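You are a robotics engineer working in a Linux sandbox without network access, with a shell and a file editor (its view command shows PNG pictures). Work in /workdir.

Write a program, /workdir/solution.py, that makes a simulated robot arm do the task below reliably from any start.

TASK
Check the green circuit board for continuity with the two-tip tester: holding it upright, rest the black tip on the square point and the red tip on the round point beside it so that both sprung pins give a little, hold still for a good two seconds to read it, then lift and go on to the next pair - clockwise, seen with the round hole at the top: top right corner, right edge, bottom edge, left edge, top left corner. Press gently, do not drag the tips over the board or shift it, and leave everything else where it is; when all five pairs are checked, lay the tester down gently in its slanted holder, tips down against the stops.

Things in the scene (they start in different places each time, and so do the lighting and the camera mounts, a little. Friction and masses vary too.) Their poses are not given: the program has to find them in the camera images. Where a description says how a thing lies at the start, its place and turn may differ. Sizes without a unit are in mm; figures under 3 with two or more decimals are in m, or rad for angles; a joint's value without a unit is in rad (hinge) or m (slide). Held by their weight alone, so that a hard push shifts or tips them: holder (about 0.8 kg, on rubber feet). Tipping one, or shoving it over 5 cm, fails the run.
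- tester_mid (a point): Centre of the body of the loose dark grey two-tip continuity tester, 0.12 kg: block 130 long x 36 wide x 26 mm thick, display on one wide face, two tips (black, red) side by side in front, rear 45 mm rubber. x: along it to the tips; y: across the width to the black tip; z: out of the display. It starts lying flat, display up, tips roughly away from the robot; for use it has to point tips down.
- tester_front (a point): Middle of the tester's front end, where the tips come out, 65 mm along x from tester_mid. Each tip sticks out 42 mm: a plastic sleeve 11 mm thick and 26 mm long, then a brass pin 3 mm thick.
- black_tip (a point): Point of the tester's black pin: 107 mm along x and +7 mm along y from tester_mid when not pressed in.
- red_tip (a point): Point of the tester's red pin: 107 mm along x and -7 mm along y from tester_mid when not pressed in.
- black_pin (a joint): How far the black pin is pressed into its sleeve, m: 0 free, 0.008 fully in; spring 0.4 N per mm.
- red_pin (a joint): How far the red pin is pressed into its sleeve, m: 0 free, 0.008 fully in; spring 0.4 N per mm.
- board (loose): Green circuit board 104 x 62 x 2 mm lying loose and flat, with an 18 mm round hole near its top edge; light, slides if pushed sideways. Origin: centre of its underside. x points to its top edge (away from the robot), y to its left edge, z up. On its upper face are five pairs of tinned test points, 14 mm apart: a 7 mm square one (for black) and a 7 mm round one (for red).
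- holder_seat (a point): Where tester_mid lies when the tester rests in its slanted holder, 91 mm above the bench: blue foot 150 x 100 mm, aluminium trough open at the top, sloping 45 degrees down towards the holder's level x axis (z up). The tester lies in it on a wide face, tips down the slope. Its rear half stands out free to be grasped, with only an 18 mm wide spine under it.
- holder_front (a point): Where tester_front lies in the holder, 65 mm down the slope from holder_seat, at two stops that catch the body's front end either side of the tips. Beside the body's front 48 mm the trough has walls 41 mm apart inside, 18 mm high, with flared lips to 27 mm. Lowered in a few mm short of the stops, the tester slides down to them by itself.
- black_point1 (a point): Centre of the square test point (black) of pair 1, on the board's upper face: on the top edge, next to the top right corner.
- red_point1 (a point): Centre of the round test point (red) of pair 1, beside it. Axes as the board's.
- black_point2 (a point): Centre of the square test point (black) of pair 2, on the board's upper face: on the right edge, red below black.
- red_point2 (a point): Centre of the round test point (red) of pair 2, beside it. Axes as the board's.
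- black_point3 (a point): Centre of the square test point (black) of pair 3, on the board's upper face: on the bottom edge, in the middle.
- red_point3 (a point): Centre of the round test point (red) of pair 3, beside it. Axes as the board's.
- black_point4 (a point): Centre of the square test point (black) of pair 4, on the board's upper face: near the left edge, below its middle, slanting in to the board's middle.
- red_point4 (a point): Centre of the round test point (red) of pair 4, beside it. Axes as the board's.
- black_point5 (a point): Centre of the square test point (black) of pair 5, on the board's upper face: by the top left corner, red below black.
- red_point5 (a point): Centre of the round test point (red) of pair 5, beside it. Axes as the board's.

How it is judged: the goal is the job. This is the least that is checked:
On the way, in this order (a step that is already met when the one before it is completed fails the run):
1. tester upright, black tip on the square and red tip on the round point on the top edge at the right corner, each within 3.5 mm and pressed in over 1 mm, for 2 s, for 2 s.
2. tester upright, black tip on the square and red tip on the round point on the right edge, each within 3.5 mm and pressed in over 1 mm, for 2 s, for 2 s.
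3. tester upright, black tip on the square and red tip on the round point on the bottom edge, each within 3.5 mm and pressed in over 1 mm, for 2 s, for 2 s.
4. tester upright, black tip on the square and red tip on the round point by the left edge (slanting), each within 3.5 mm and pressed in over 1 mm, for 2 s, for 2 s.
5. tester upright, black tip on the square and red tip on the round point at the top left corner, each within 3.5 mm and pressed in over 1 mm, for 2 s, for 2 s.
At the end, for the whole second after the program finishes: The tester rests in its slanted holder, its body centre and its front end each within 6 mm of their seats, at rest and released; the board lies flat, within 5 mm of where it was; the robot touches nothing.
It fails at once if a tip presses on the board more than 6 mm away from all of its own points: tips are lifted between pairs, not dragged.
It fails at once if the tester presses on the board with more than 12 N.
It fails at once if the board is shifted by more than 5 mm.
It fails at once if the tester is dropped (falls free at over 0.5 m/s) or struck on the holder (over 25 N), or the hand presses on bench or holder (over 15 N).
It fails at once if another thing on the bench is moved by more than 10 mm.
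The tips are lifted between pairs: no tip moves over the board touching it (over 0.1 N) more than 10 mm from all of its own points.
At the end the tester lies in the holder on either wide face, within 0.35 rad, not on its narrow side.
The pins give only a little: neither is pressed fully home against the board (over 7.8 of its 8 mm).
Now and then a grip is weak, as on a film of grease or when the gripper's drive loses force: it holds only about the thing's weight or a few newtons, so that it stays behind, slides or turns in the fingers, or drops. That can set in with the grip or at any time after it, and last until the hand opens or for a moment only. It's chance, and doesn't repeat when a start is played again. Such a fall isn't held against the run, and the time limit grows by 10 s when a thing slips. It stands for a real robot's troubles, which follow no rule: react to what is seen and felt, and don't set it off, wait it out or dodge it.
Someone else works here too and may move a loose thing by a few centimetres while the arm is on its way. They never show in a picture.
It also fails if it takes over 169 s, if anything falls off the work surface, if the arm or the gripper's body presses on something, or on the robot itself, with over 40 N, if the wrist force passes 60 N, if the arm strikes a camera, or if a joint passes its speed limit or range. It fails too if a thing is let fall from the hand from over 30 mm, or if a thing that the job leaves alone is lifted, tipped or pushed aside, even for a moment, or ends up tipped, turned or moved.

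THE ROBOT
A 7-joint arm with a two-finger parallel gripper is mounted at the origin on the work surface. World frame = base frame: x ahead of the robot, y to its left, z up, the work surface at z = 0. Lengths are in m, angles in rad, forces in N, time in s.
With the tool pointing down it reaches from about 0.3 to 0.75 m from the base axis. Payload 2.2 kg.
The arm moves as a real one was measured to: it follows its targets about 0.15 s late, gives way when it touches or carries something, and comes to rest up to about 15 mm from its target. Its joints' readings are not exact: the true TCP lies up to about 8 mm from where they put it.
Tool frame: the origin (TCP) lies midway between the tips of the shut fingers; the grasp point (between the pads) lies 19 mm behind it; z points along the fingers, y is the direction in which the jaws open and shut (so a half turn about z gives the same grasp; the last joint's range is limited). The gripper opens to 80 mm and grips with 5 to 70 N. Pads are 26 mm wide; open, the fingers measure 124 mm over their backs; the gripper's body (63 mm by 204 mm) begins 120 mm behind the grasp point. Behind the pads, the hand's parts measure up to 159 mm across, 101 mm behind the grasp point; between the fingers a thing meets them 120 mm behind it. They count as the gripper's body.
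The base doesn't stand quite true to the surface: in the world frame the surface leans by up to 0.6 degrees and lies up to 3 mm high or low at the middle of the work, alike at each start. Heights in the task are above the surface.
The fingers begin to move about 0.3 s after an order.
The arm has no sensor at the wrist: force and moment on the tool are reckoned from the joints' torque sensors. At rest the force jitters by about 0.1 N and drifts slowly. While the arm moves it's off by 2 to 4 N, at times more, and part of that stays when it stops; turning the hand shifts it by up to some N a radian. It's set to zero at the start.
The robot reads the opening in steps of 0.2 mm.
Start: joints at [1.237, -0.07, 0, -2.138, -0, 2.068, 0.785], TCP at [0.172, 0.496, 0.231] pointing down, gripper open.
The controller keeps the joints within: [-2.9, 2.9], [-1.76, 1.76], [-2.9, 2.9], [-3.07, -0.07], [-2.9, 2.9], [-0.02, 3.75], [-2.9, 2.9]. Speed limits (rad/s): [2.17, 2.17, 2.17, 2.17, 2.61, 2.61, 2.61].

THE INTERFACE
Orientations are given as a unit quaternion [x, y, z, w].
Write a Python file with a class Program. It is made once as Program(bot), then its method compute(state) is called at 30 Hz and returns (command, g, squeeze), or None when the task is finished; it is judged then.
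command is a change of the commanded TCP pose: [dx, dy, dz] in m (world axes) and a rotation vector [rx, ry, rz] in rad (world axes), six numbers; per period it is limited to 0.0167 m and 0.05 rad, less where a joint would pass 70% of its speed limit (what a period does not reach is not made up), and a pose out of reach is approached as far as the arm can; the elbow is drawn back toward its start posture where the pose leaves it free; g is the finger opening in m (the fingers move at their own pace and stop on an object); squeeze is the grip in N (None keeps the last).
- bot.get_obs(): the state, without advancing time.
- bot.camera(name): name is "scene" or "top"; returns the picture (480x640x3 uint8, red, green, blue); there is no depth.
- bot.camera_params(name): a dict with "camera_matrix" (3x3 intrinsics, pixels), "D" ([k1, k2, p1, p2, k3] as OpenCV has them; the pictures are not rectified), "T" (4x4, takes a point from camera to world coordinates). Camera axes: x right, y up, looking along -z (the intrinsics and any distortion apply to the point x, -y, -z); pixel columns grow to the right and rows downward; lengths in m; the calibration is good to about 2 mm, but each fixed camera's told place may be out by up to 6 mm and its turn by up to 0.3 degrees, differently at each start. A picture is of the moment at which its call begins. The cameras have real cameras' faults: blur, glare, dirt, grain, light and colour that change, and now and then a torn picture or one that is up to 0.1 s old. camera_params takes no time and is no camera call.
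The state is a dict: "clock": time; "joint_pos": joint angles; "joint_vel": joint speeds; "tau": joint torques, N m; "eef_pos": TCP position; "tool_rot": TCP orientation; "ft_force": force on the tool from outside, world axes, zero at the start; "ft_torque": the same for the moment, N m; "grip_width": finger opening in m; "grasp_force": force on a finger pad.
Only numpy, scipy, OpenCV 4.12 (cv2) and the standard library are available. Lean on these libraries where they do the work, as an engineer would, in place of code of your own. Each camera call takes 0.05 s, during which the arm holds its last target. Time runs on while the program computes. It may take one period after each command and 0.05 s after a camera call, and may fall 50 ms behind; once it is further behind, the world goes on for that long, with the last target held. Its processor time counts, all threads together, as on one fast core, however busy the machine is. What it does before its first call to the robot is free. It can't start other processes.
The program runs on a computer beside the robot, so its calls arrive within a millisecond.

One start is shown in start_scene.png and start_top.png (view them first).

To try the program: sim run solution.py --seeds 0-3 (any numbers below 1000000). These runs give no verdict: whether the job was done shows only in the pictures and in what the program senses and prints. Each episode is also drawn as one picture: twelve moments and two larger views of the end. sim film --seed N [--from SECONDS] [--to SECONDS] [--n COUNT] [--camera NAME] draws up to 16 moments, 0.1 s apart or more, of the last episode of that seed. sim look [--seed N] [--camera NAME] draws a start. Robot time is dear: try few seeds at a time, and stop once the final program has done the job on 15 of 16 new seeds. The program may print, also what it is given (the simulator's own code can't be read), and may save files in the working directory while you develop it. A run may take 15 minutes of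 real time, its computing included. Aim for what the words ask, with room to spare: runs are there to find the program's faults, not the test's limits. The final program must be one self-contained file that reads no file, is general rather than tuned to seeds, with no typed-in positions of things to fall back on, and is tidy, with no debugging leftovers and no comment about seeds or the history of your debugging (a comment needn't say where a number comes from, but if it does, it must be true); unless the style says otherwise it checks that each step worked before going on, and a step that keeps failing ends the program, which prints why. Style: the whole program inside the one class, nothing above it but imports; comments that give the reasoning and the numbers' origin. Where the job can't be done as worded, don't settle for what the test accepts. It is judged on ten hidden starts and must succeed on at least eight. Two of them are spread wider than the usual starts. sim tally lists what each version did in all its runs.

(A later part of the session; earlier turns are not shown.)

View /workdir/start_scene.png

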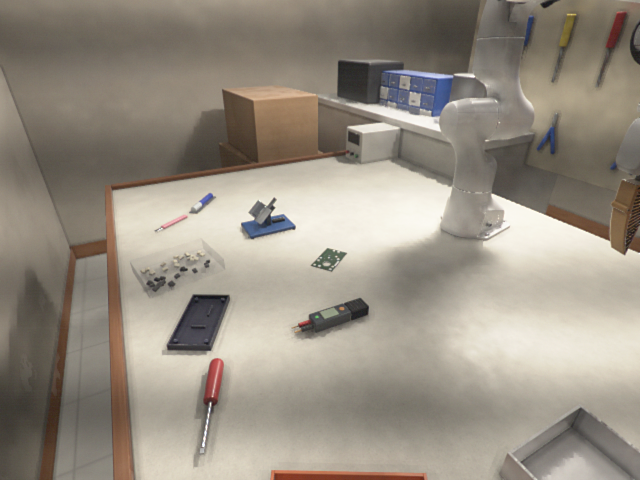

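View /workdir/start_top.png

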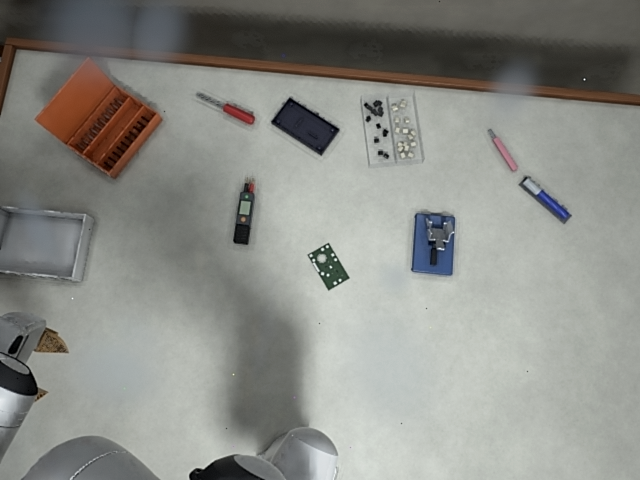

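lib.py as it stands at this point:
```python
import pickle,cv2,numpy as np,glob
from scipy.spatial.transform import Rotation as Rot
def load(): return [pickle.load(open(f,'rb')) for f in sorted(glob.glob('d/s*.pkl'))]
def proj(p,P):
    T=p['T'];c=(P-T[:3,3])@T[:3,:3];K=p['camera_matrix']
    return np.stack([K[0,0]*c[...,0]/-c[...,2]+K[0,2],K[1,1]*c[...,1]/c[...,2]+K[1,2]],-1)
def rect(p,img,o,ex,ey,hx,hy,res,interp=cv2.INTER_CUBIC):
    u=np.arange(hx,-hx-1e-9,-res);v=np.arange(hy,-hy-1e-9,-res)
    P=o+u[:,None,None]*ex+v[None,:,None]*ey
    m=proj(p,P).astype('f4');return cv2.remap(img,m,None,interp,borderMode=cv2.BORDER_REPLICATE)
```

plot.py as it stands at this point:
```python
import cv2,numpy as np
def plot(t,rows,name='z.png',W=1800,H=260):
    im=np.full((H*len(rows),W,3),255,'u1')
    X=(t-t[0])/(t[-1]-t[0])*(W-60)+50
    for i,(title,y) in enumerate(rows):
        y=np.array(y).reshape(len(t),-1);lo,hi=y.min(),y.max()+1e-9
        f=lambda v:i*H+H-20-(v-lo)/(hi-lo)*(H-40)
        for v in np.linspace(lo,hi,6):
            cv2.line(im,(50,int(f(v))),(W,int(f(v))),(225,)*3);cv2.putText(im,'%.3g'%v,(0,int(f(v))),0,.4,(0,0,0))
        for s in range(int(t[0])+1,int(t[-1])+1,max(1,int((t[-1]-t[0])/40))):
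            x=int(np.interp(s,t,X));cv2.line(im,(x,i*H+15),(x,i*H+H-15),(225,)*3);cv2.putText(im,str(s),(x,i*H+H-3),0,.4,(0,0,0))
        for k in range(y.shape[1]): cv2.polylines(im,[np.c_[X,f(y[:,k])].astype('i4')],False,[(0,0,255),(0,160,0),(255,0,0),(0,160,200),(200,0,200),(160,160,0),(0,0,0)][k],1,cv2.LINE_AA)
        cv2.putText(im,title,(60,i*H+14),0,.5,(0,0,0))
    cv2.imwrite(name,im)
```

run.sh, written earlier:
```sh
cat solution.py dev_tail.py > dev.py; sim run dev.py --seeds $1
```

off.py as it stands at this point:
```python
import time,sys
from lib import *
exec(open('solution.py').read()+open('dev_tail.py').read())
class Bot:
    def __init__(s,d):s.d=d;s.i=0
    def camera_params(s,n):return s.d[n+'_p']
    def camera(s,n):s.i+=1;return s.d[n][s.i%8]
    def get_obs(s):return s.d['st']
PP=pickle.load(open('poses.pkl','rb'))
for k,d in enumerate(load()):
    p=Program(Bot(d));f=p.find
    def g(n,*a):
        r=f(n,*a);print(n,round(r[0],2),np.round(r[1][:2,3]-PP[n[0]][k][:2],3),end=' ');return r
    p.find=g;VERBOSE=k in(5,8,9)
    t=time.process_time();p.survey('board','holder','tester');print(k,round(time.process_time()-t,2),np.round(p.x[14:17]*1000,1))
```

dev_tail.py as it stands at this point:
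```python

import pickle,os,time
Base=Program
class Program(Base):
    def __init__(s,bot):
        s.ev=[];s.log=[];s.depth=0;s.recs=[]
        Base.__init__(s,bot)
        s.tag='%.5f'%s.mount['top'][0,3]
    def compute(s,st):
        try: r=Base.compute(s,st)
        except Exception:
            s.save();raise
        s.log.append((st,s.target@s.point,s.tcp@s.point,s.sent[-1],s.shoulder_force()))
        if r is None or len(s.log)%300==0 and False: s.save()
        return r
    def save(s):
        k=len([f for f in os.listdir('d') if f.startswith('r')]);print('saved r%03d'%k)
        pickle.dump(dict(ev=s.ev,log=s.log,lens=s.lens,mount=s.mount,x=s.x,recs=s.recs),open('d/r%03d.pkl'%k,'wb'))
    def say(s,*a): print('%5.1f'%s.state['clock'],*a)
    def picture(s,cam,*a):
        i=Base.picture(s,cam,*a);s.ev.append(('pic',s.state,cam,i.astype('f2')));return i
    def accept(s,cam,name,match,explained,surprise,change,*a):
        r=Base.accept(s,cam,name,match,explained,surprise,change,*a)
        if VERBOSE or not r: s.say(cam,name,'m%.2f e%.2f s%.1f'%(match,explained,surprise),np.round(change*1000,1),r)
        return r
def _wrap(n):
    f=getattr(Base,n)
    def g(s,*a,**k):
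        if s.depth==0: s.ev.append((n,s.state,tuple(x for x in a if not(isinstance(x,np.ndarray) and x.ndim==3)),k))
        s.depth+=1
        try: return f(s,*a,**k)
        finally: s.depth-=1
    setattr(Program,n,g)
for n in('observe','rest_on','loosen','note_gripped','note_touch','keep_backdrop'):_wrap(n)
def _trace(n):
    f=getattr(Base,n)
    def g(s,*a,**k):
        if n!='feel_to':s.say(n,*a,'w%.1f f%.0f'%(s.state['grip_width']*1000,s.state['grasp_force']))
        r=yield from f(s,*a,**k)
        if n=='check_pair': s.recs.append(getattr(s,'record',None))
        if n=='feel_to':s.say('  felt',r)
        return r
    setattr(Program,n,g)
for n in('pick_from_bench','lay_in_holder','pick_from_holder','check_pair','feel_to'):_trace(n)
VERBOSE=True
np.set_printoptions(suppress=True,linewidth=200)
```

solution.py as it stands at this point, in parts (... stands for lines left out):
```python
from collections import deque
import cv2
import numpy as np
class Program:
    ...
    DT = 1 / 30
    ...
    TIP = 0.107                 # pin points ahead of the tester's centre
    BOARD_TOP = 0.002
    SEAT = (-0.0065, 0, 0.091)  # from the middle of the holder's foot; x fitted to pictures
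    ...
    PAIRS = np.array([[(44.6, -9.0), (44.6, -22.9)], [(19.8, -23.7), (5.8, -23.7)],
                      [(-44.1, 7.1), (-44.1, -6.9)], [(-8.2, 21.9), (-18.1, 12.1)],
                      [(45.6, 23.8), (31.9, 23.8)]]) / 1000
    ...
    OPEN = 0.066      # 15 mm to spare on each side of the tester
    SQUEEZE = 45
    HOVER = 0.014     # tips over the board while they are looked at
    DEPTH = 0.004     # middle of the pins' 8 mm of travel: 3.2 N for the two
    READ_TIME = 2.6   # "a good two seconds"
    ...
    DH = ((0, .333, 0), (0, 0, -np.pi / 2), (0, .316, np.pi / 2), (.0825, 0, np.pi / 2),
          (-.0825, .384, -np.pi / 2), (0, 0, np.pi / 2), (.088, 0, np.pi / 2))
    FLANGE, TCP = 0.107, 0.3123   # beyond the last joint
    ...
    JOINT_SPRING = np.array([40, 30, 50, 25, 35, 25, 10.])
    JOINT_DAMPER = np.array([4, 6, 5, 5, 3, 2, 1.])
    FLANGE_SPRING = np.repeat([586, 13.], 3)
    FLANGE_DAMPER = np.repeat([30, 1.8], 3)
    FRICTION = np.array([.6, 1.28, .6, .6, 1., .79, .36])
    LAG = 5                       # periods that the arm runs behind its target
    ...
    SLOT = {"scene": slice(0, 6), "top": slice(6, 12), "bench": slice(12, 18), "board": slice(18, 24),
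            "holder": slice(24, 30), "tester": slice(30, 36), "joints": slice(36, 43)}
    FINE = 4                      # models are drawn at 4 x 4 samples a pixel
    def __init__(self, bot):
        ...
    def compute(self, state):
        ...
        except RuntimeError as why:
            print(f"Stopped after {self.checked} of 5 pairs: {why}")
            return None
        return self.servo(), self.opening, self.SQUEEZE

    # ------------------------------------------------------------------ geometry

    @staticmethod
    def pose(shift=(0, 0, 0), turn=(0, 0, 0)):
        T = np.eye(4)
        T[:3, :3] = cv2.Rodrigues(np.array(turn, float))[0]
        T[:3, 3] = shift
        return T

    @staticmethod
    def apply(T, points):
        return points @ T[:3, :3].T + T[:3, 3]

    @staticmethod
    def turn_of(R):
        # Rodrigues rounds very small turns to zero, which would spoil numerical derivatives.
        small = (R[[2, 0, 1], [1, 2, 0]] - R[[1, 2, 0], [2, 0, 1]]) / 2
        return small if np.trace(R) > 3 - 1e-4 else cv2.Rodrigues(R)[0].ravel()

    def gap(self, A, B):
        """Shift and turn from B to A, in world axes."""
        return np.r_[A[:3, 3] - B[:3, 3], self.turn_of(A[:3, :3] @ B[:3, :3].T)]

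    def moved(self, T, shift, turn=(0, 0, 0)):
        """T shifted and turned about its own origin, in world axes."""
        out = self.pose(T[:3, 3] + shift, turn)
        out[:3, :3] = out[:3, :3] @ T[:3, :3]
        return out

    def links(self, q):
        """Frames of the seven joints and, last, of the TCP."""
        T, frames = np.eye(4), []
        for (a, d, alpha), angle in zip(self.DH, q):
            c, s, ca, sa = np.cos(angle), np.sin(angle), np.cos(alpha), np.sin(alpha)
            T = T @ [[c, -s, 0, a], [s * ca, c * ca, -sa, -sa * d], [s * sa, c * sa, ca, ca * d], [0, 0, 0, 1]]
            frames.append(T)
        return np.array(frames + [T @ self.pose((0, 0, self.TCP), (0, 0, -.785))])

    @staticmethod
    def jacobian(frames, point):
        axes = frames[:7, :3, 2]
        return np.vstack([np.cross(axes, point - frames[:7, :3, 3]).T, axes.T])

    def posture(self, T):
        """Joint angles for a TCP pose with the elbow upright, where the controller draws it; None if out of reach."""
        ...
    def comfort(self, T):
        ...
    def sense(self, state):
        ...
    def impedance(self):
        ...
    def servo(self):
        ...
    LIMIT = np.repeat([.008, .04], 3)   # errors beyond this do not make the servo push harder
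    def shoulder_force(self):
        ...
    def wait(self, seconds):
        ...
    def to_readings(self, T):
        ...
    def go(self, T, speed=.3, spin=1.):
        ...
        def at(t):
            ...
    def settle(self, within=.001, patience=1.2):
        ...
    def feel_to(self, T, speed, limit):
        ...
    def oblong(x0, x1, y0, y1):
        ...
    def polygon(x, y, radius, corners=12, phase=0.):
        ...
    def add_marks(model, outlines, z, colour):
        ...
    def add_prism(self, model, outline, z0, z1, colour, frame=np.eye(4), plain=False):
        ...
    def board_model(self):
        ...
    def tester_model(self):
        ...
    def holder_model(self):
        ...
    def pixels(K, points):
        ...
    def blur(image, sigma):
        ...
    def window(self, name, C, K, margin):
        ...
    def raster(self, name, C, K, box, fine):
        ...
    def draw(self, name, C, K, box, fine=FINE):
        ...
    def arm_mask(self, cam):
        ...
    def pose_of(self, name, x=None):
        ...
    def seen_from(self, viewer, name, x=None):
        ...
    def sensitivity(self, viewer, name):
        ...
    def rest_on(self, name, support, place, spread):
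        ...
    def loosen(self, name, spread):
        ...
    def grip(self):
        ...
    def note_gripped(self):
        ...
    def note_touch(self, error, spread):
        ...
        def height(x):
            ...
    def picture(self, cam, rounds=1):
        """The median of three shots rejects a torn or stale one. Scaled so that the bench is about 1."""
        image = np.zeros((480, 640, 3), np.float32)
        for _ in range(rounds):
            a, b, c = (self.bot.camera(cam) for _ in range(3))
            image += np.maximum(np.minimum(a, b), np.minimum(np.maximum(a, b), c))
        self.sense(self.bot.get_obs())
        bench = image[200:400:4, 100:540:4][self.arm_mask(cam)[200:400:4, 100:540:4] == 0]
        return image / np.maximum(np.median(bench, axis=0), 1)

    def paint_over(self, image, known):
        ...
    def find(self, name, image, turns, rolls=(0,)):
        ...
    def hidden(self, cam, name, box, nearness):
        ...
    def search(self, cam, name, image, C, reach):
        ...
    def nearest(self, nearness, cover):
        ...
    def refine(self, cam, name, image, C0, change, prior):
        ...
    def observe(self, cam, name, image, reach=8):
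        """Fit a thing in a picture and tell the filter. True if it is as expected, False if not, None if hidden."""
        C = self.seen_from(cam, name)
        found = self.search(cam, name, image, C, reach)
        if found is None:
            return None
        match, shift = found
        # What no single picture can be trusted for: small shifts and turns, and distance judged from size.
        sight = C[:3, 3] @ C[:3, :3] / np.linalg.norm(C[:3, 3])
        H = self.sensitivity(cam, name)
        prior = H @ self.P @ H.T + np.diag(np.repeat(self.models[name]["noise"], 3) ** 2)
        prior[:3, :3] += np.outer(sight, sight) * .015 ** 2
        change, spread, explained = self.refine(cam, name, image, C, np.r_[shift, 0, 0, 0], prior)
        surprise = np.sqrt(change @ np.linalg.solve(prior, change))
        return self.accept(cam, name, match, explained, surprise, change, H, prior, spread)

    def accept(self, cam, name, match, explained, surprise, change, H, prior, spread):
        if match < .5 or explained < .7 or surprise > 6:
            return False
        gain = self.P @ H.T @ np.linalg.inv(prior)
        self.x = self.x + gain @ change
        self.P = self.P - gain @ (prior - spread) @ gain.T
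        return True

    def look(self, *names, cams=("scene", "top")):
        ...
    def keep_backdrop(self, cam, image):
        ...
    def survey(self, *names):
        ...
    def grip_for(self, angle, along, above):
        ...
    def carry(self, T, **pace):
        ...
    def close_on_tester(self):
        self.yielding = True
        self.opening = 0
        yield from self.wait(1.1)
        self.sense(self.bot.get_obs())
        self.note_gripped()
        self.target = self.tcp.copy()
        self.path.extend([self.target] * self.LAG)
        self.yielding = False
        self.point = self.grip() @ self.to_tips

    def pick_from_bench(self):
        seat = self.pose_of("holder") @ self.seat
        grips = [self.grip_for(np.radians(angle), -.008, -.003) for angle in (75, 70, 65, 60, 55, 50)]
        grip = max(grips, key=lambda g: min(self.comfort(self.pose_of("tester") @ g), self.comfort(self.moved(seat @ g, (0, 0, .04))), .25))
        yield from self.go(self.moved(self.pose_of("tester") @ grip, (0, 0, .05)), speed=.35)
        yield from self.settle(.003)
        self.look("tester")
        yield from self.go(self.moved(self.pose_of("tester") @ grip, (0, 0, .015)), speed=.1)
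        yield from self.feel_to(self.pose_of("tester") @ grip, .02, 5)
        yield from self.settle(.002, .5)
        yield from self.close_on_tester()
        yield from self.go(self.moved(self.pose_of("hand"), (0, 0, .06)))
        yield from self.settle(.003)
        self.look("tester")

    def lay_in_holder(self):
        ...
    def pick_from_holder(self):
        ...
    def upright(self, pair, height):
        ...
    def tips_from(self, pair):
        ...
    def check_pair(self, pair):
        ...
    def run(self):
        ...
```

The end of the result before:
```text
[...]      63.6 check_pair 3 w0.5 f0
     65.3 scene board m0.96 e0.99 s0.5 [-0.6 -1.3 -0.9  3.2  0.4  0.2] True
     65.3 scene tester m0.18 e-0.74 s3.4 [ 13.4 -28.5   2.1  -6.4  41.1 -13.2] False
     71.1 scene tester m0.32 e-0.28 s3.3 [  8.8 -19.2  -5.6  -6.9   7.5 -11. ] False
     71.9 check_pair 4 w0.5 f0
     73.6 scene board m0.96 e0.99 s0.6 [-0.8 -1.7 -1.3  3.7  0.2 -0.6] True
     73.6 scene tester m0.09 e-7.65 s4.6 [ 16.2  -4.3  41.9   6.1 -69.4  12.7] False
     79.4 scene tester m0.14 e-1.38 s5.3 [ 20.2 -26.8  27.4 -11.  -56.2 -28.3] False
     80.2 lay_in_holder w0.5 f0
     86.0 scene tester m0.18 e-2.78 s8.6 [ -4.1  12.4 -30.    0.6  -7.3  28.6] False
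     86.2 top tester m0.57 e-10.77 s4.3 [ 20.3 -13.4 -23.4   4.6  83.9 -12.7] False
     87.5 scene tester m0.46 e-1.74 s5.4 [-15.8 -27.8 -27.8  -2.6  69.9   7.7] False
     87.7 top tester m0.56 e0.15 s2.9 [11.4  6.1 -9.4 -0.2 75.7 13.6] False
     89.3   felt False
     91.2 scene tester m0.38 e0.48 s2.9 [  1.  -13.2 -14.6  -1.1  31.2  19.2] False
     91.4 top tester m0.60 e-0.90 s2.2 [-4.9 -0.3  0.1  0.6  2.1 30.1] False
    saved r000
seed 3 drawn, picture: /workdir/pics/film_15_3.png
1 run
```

```bash
cd /workdir; rm d/r000.pkl; python3 - <<'E'
s=open('solution.py').read()
s=s.replace('''        change, spread, explained = self.refine(cam, name, image, C, np.r_[shift, 0, 0, 0], prior)
''','''        change, spread, explained = self.refine(cam, name, image, C, self.likeliest(C, shift, prior), prior)
''')
s=s.replace('''    def accept(self''','''    @staticmethod
    def likeliest(C, shift, prior):
        """The likeliest displacement that looks like a given shift from the camera."""
        across = C[:2, :3] - C[:2, 3:] / C[2, 3] * C[2, :3]
        return np.r_[prior[:3, :3] @ across.T @ np.linalg.solve(across @ prior[:3, :3] @ across.T, across @ shift), 0, 0, 0]

    def find_near(self, name, images, turns, spread):
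        """Find a thing that may have been shifted by some cm and turned by one of turns; True if found."""
        support, cam = self.rests[name][0], next(iter(images))
        before = self.seen_from(support, name)
        C = self.seen_from(cam, name)
        reach = int(.06 * self.lens[cam][0, 0] / C[2, 3])
        found = [(self.search(cam, name, images[cam], C @ turn, reach), turn) for turn in turns]
        found = [(*result, turn) for result, turn in found if result]
        if not found:
            return False
        _, shift, turn = max(found, key=lambda f: f[0])
        shift = self.likeliest(C @ turn, shift, np.diag(np.square(spread)))[:3]
        saved = self.x.copy(), self.P.copy(), self.rests[name]
        self.rest_on(name, support, before @ turn @ self.pose(shift), spread)
        if any([self.observe(cam, name, image, 4) for cam, image in images.items()]):
            return True
        self.x, self.P, self.rests[name] = saved
        return False

    def find_on_bench(self, name):
        images = {cam: self.picture(cam) for cam in ("scene", "top")}
        turns = [self.pose(turn=(0, 0, angle)) for angle in np.linspace(-.45, .45, 7)]
        return self.find_near(name, images, turns, [.01, .01, .0002, .002, .002, .1])

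    def accept(self''')
s=s.replace('''        self.look("tester")
        yield from self.go(self.moved(self.pose_of("tester") @ grip, (0, 0, .015)), speed=.1)
''','''        if not self.find_on_bench("tester"):
            raise RuntimeError("lost")
        yield from self.go(self.moved(self.pose_of("tester") @ grip, (0, 0, .033)), speed=.1)
        yield from self.settle(.002, .5)
''')
s=s.replace('''        self.sense(self.bot.get_obs())
        self.note_gripped()''','''        if self.state["grip_width"] < .03:
            raise RuntimeError("empty")
        self.note_gripped()''')
open('solution.py','w').write(s)
s=open('dev_tail.py').read()
s=s.replace("i.astype('f2')","cv2.imencode('.webp',np.clip(i*160+.5,0,255).astype('u1'),[cv2.IMWRITE_WEBP_QUALITY,101])[1] if 0 else np.clip(i*160+.5,0,255).astype('u1')")
s=s.replace("""        pickle.dump(dict(ev=s.ev,""","""        for n,e in enumerate(s.ev):
            if e[0]=='pic':
                f='d/im/%03d_%03d.png'%(k,n);cv2.imwrite(f,e[3],[cv2.IMWRITE_PNG_COMPRESSION,0]);s.ev[n]=e[:3]+(f,)
        pickle.dump(dict(ev=s.ev,""").replace("'keep_backdrop')","'keep_backdrop','find_near')").replace("if not(isinstance(x,np.ndarray) and x.ndim==3))","if not(isinstance(x,np.ndarray) and x.ndim==3 or isinstance(x,dict)))")
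open('dev_tail.py','w').write(s)
E
mkdir -p d/im; sh run.sh 3
```

```text
seed 3: ran (94.56 s, 5.51 s of it while the program computed)
  peaks (forces smoothed over 0.04 s; joint_speed as a share of its limit): {'wrist_N': 5.42, 'joint_speed': 0.49}; upsets: ['tester was moved 25 mm at 3.4 s']
  printed:
      0.7 top board m0.86 e0.99 s0.6 [ -2.4   1.2   5.4   0.3   1.3 -45.1] True
      0.7 top holder m0.75 e0.96 s2.9 [ -4.    8.   43.4  -7.9  -1.3 -45.1] True
      0.7 top tester m0.68 e0.93 s1.8 [ 0.9 -4.1 23.8 -4.7  0.9 64. ] True
      0.7 scene board m0.92 e0.99 s1.3 [-0.9  3.1 -2.7 10.4 -4.3 -0.7] True
      0.7 scene holder m0.81 e0.97 s2.6 [ 3.3 -0.8 -1.9  2.6  1.1 -4.2] True
      0.7 scene tester m0.95 e0.99 s2.9 [-2.1  0.9 -5.1 -5.2 -5.1 11.2] True
      0.7 pick_from_bench w80.5 f0
      5.4 scene tester m0.93 e0.99 s0.7 [-4.8 -5.3 -5.6 -3.2 -1.   7.9] True
      8.9   felt False
     11.7 scene tester m0.81 e0.97 s2.8 [-12.1 -18.7 -13.6  -6.8  32.8   7.1] True
     11.9 top tester m0.90 e0.96 s2.8 [  3.2  11.8 -29.   -0.2 -12.9  15.1] True
     11.9 lay_in_holder w33.9 f45
     17.0 scene tester m0.87 e0.97 s1.5 [-3.8 -8.5 -9.9  4.2 12.6  2.4] True
     18.6 scene tester m0.86 e0.95 s0.9 [-0.4 -3.7 -3.8  1.3  4.7  3.8] True
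     20.2   felt True
     21.6 pick_from_holder w65.9 f0
     24.5 scene tester m0.93 e0.97 s0.9 [ 0.1 -6.2 -6.2  4.  -2.7  2. ] True
     24.8 top tester m0.82 e0.92 s1.9 [ 3.8  1.4 -0.4 -5.7 -7.1  9.4] True
     29.9 scene tester m0.93 e0.97 s1.8 [ -4.8 -16.3 -16.    1.3   8.6  -1.6] True
     30.1 top tester m0.90 e0.94 s1.8 [ 18.3  -2.8 -12.3   0.7   3.2  -2.6] True
     33.0 scene tester m0.91 e0.96 s1.7 [ -4.4 -12.5 -16.8  -2.9   3.3  -2.9] True
     33.3 top tester m0.89 e0.98 s0.8 [-0.4  0.2  0.5  0.9 -8.4 -0.2] True
     37.0 scene tester m0.90 e0.98 s1.7 [ 3.2 -6.  10.2 -0.6 13.8 -1.9] True
     37.3 check_pair 0 w34.1 f45
     39.8 scene board m0.95 e0.99 s0.8 [-0.3 -0.5 -0.3  6.1 -0.8 -2.1] True
     39.8 scene tester m0.83 e0.98 s1.0 [ 3.5 -5.1 -1.8  0.1  4.4  5.3] True
     45.6 scene tester m0.86 e0.98 s0.7 [-0.  -0.2  0.2  1.8  4.8  0.8] True
     46.4 check_pair 1 w34.1 f45
     48.9 scene board m0.96 e0.99 s0.8 [-0.2 -0.5 -0.3  6.1 -1.2 -1. ] True
     48.9 scene tester m0.91 e0.98 s2.4 [ 7.4 -6.  13.4  0.5 17.2 -7.9] True
     54.8 scene tester m0.89 e0.98 s1.5 [ 8.2 -5.5 14.4  2.6  7.  -4.9] True
     55.6 check_pair 2 w34.1 f45
     58.1 scene board m0.96 e0.99 s0.6 [-0.2 -0.5 -0.3  4.8 -1.  -0.1] True
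     58.1 scene tester m0.87 e0.97 s0.5 [ 0.3 -0.  -0.3 -0.8  0.   3.3] True
     63.9 scene tester m0.88 e0.97 s0.5 [ 2.1 -3.4 -1.8 -0.7 -1.6  0.2] True
     64.8 check_pair 3 w34.1 f45
     66.5 scene board m0.95 e0.99 s0.5 [-0.3 -0.6 -0.3  3.1  1.  -1.1] True
     66.5 scene tester m0.86 e0.99 s1.6 [ 10.5 -17.8   7.2  -1.2  -6.2   1.1] True
     72.3 scene tester m0.83 e0.98 s1.2 [  7.5 -12.4   4.8   0.5  -6.3  -0.9] True
     73.1 check_pair 4 w34.1 f45
     74.8 scene board m0.94 e0.99 s0.5 [-0.5 -1.1 -0.8  3.6 -0.7  0.8] True
     74.8 scene tester m0.88 e0.99 s2.1 [ 9.8 -6.  17.6 -0.5 11.8 -5. ] True
     80.5 scene tester m0.87 e0.99 s1.5 [10.7 -6.2 16.7  0.1  4.4  0.7] True
     81.4 lay_in_holder w34.1 f45
     87.2 scene tester m0.90 e0.97 s1.1 [ -1.5 -11.4 -10.7  -0.4   1.6  -0.3] True
     87.4 top tester m0.91 e0.94 s0.7 [ 4.9 -0.9 -3.8 -1.2 -5.1  2.5] True
     88.7 scene tester m0.83 e0.93 s0.7 [-0.4 -2.1 -2.1  0.9 -5.3 -2.5] True
     88.9 top tester m0.87 e0.89 s1.0 [-9.1  2.1  6.8 -2.1 -5.1  2.5] True
     90.5   felt False
     92.4 scene tester m0.93 e0.97 s1.1 [-0.  -8.2 -6.4  4.4 -4.  -0.3] True
     92.6 top tester m0.83 e0.90 s1.0 [ 2.2  0.7 -0.5 -4.  -6.5  5.2] True
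    saved r000
seed 3 drawn, picture: /workdir/pics/film_16_3.png
1 run
```

```bash
cd /workdir; cat > rep.py <<'E'
import sys,time
from lib import *
from plot import plot
exec(open('solution.py').read())
np.set_printoptions(suppress=True,linewidth=200)
def replay(k,cls=Program,hook=None):
    R=pickle.load(open('d/r%03d.pkl'%k,'rb'))
    class Bot:
        def camera_params(s,n):return dict(camera_matrix=R['lens'][n],T=R['mount'][n]@np.diag([1,-1,-1,1.]))
        def get_obs(s):return R['ev'][0][1]
    p=cls(Bot());im={}
    for e in R['ev']:
        p.sense(e[1]);r=None
        if e[0]=='pic': im[e[2]]=cv2.imread(e[3]).astype('f4')/160
        elif e[0]=='observe': r=p.observe(e[2][0],e[2][1],im[e[2][0]],*e[2][2:],**e[3])
        elif e[0]=='keep_backdrop': p.keep_backdrop(e[2][0],im[e[2][0]])
        elif e[0]=='find_near': r=p.find_near(e[2][0],{c:im[c] for c in('scene','top')},*e[2][1:])
        else: getattr(p,e[0])(*e[2],**e[3])
        if hook:hook(p,e,im,r)
    return p,R
def tile(p,cam,name,img,r,size=300):
    C=p.seen_from(cam,name);K=p.lens[cam];b=p.window(name,C,K,8);c=(b[:2]+b[2:])//2;h=max(b[2:]-b[:2])//2;c=np.clip(c,h,(640-h,480-h));b=np.r_[c-h,c+h]
    f=int(np.ceil(size/2/h));t=cv2.resize(np.clip(img[b[1]:b[3],b[0]:b[2]]*190,0,255).astype('u1'),None,fx=f,fy=f,interpolation=cv2.INTER_CUBIC)
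    l,n=p.raster(name,C,K,b,f);m=(l>=0).astype('u1');t[(m>0)&(cv2.erode(m,np.ones((3,3)))==0)]=(0,255,0) if r else (255,0,0)
    hd=cv2.resize(p.hidden(cam,name,b,cv2.resize(n,(2*h,2*h))).astype('u1')&(p.arm_mask(cam)[b[1]:b[3],b[0]:b[2]]),None,fx=f,fy=f,interpolation=0);t[(hd>0)&(cv2.erode(hd,np.ones((3,3)))==0)]=(0,0,255)
    t=cv2.resize(t,(size,size),interpolation=cv2.INTER_AREA)[...,::-1].copy();cv2.putText(t,'%.1f %s'%(p.state['clock'],r),(3,14),0,.5,(255,0,255));return t
def sheet(o,name='z.png',n=6):
    o=o+[o[0]*0]*(-len(o)%n);cv2.imwrite(name,np.vstack([np.hstack(o[i:i+n]) for i in range(0,len(o),n)]))
if __name__=='__main__':
    o=[];t0,t1=(float(x) for x in (sys.argv[2:4] or (0,999)))
    def hook(p,e,im,r):
        if e[0] in('observe','find_near') and r is not None and t0<=e[1]['clock']<=t1:
            cam,name=e[2][:2] if e[0]=='observe' else ('scene',e[2][0])
            if name=='tester' or not r:o.append(tile(p,cam,name,im[cam],r))
    p,R=replay(int(sys.argv[1]),hook=hook);sheet(o[:36]);print(np.round(p.x*1000,1))
E
cat > sig.py <<'E'
import sys
from lib import *
from plot import plot
R=pickle.load(open('d/r%03d.pkl'%int(sys.argv[1]),'rb'));L=R['log'];t=np.array([l[0]['clock'] for l in L]);m=(t>float(sys.argv[2]))&(t<float(sys.argv[3]))
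g=lambda k:np.array([l[0][k] for l in L])[m];ref=np.array([l[1][:3,3] for l in L]);act=np.array([l[2][:3,3] for l in L]);e=np.r_[[ref[0]]*5,ref[:-5]]-act
plot(t[m],[('err',np.clip(e[m]*1000,-4,4)),('z',np.clip(act[m,2]*1000,-10,40)),('shoulder F, ft z',np.c_[np.clip([l[4] for l in L],-8,12)[m],g('ft_force')[:,2]]),('ft',g('ft_force')),('grip',np.c_[g('grip_width')*1000,g('grasp_force')]),('q',g('joint_pos'))],'z2.png',H=230)
E
export OMP_NUM_THREADS=1 OPENBLAS_NUM_THREADS=1; python3 rep.py 0; python3 sig.py 0 37 92
```

View /workdir/z.png

View /workdir/z2.png

```text
[ -2.    0.9  -2.4   2.3   0.5   0.4   0.2  -2.   -2.1  -0.8  -2.5   0.1   0.    0.    0.4   1.   -2.3   0.   -1.3   4.7   0.1   1.4  -0.2 -46.1   4.5   4.   -0.1  -0.3   0.4 -45.7   0.9   0.2   1.1
   0.6  -8.8   4.2   0.3  -0.5  -2.4  -3.7   0.8  -5.1  -3.2]
```

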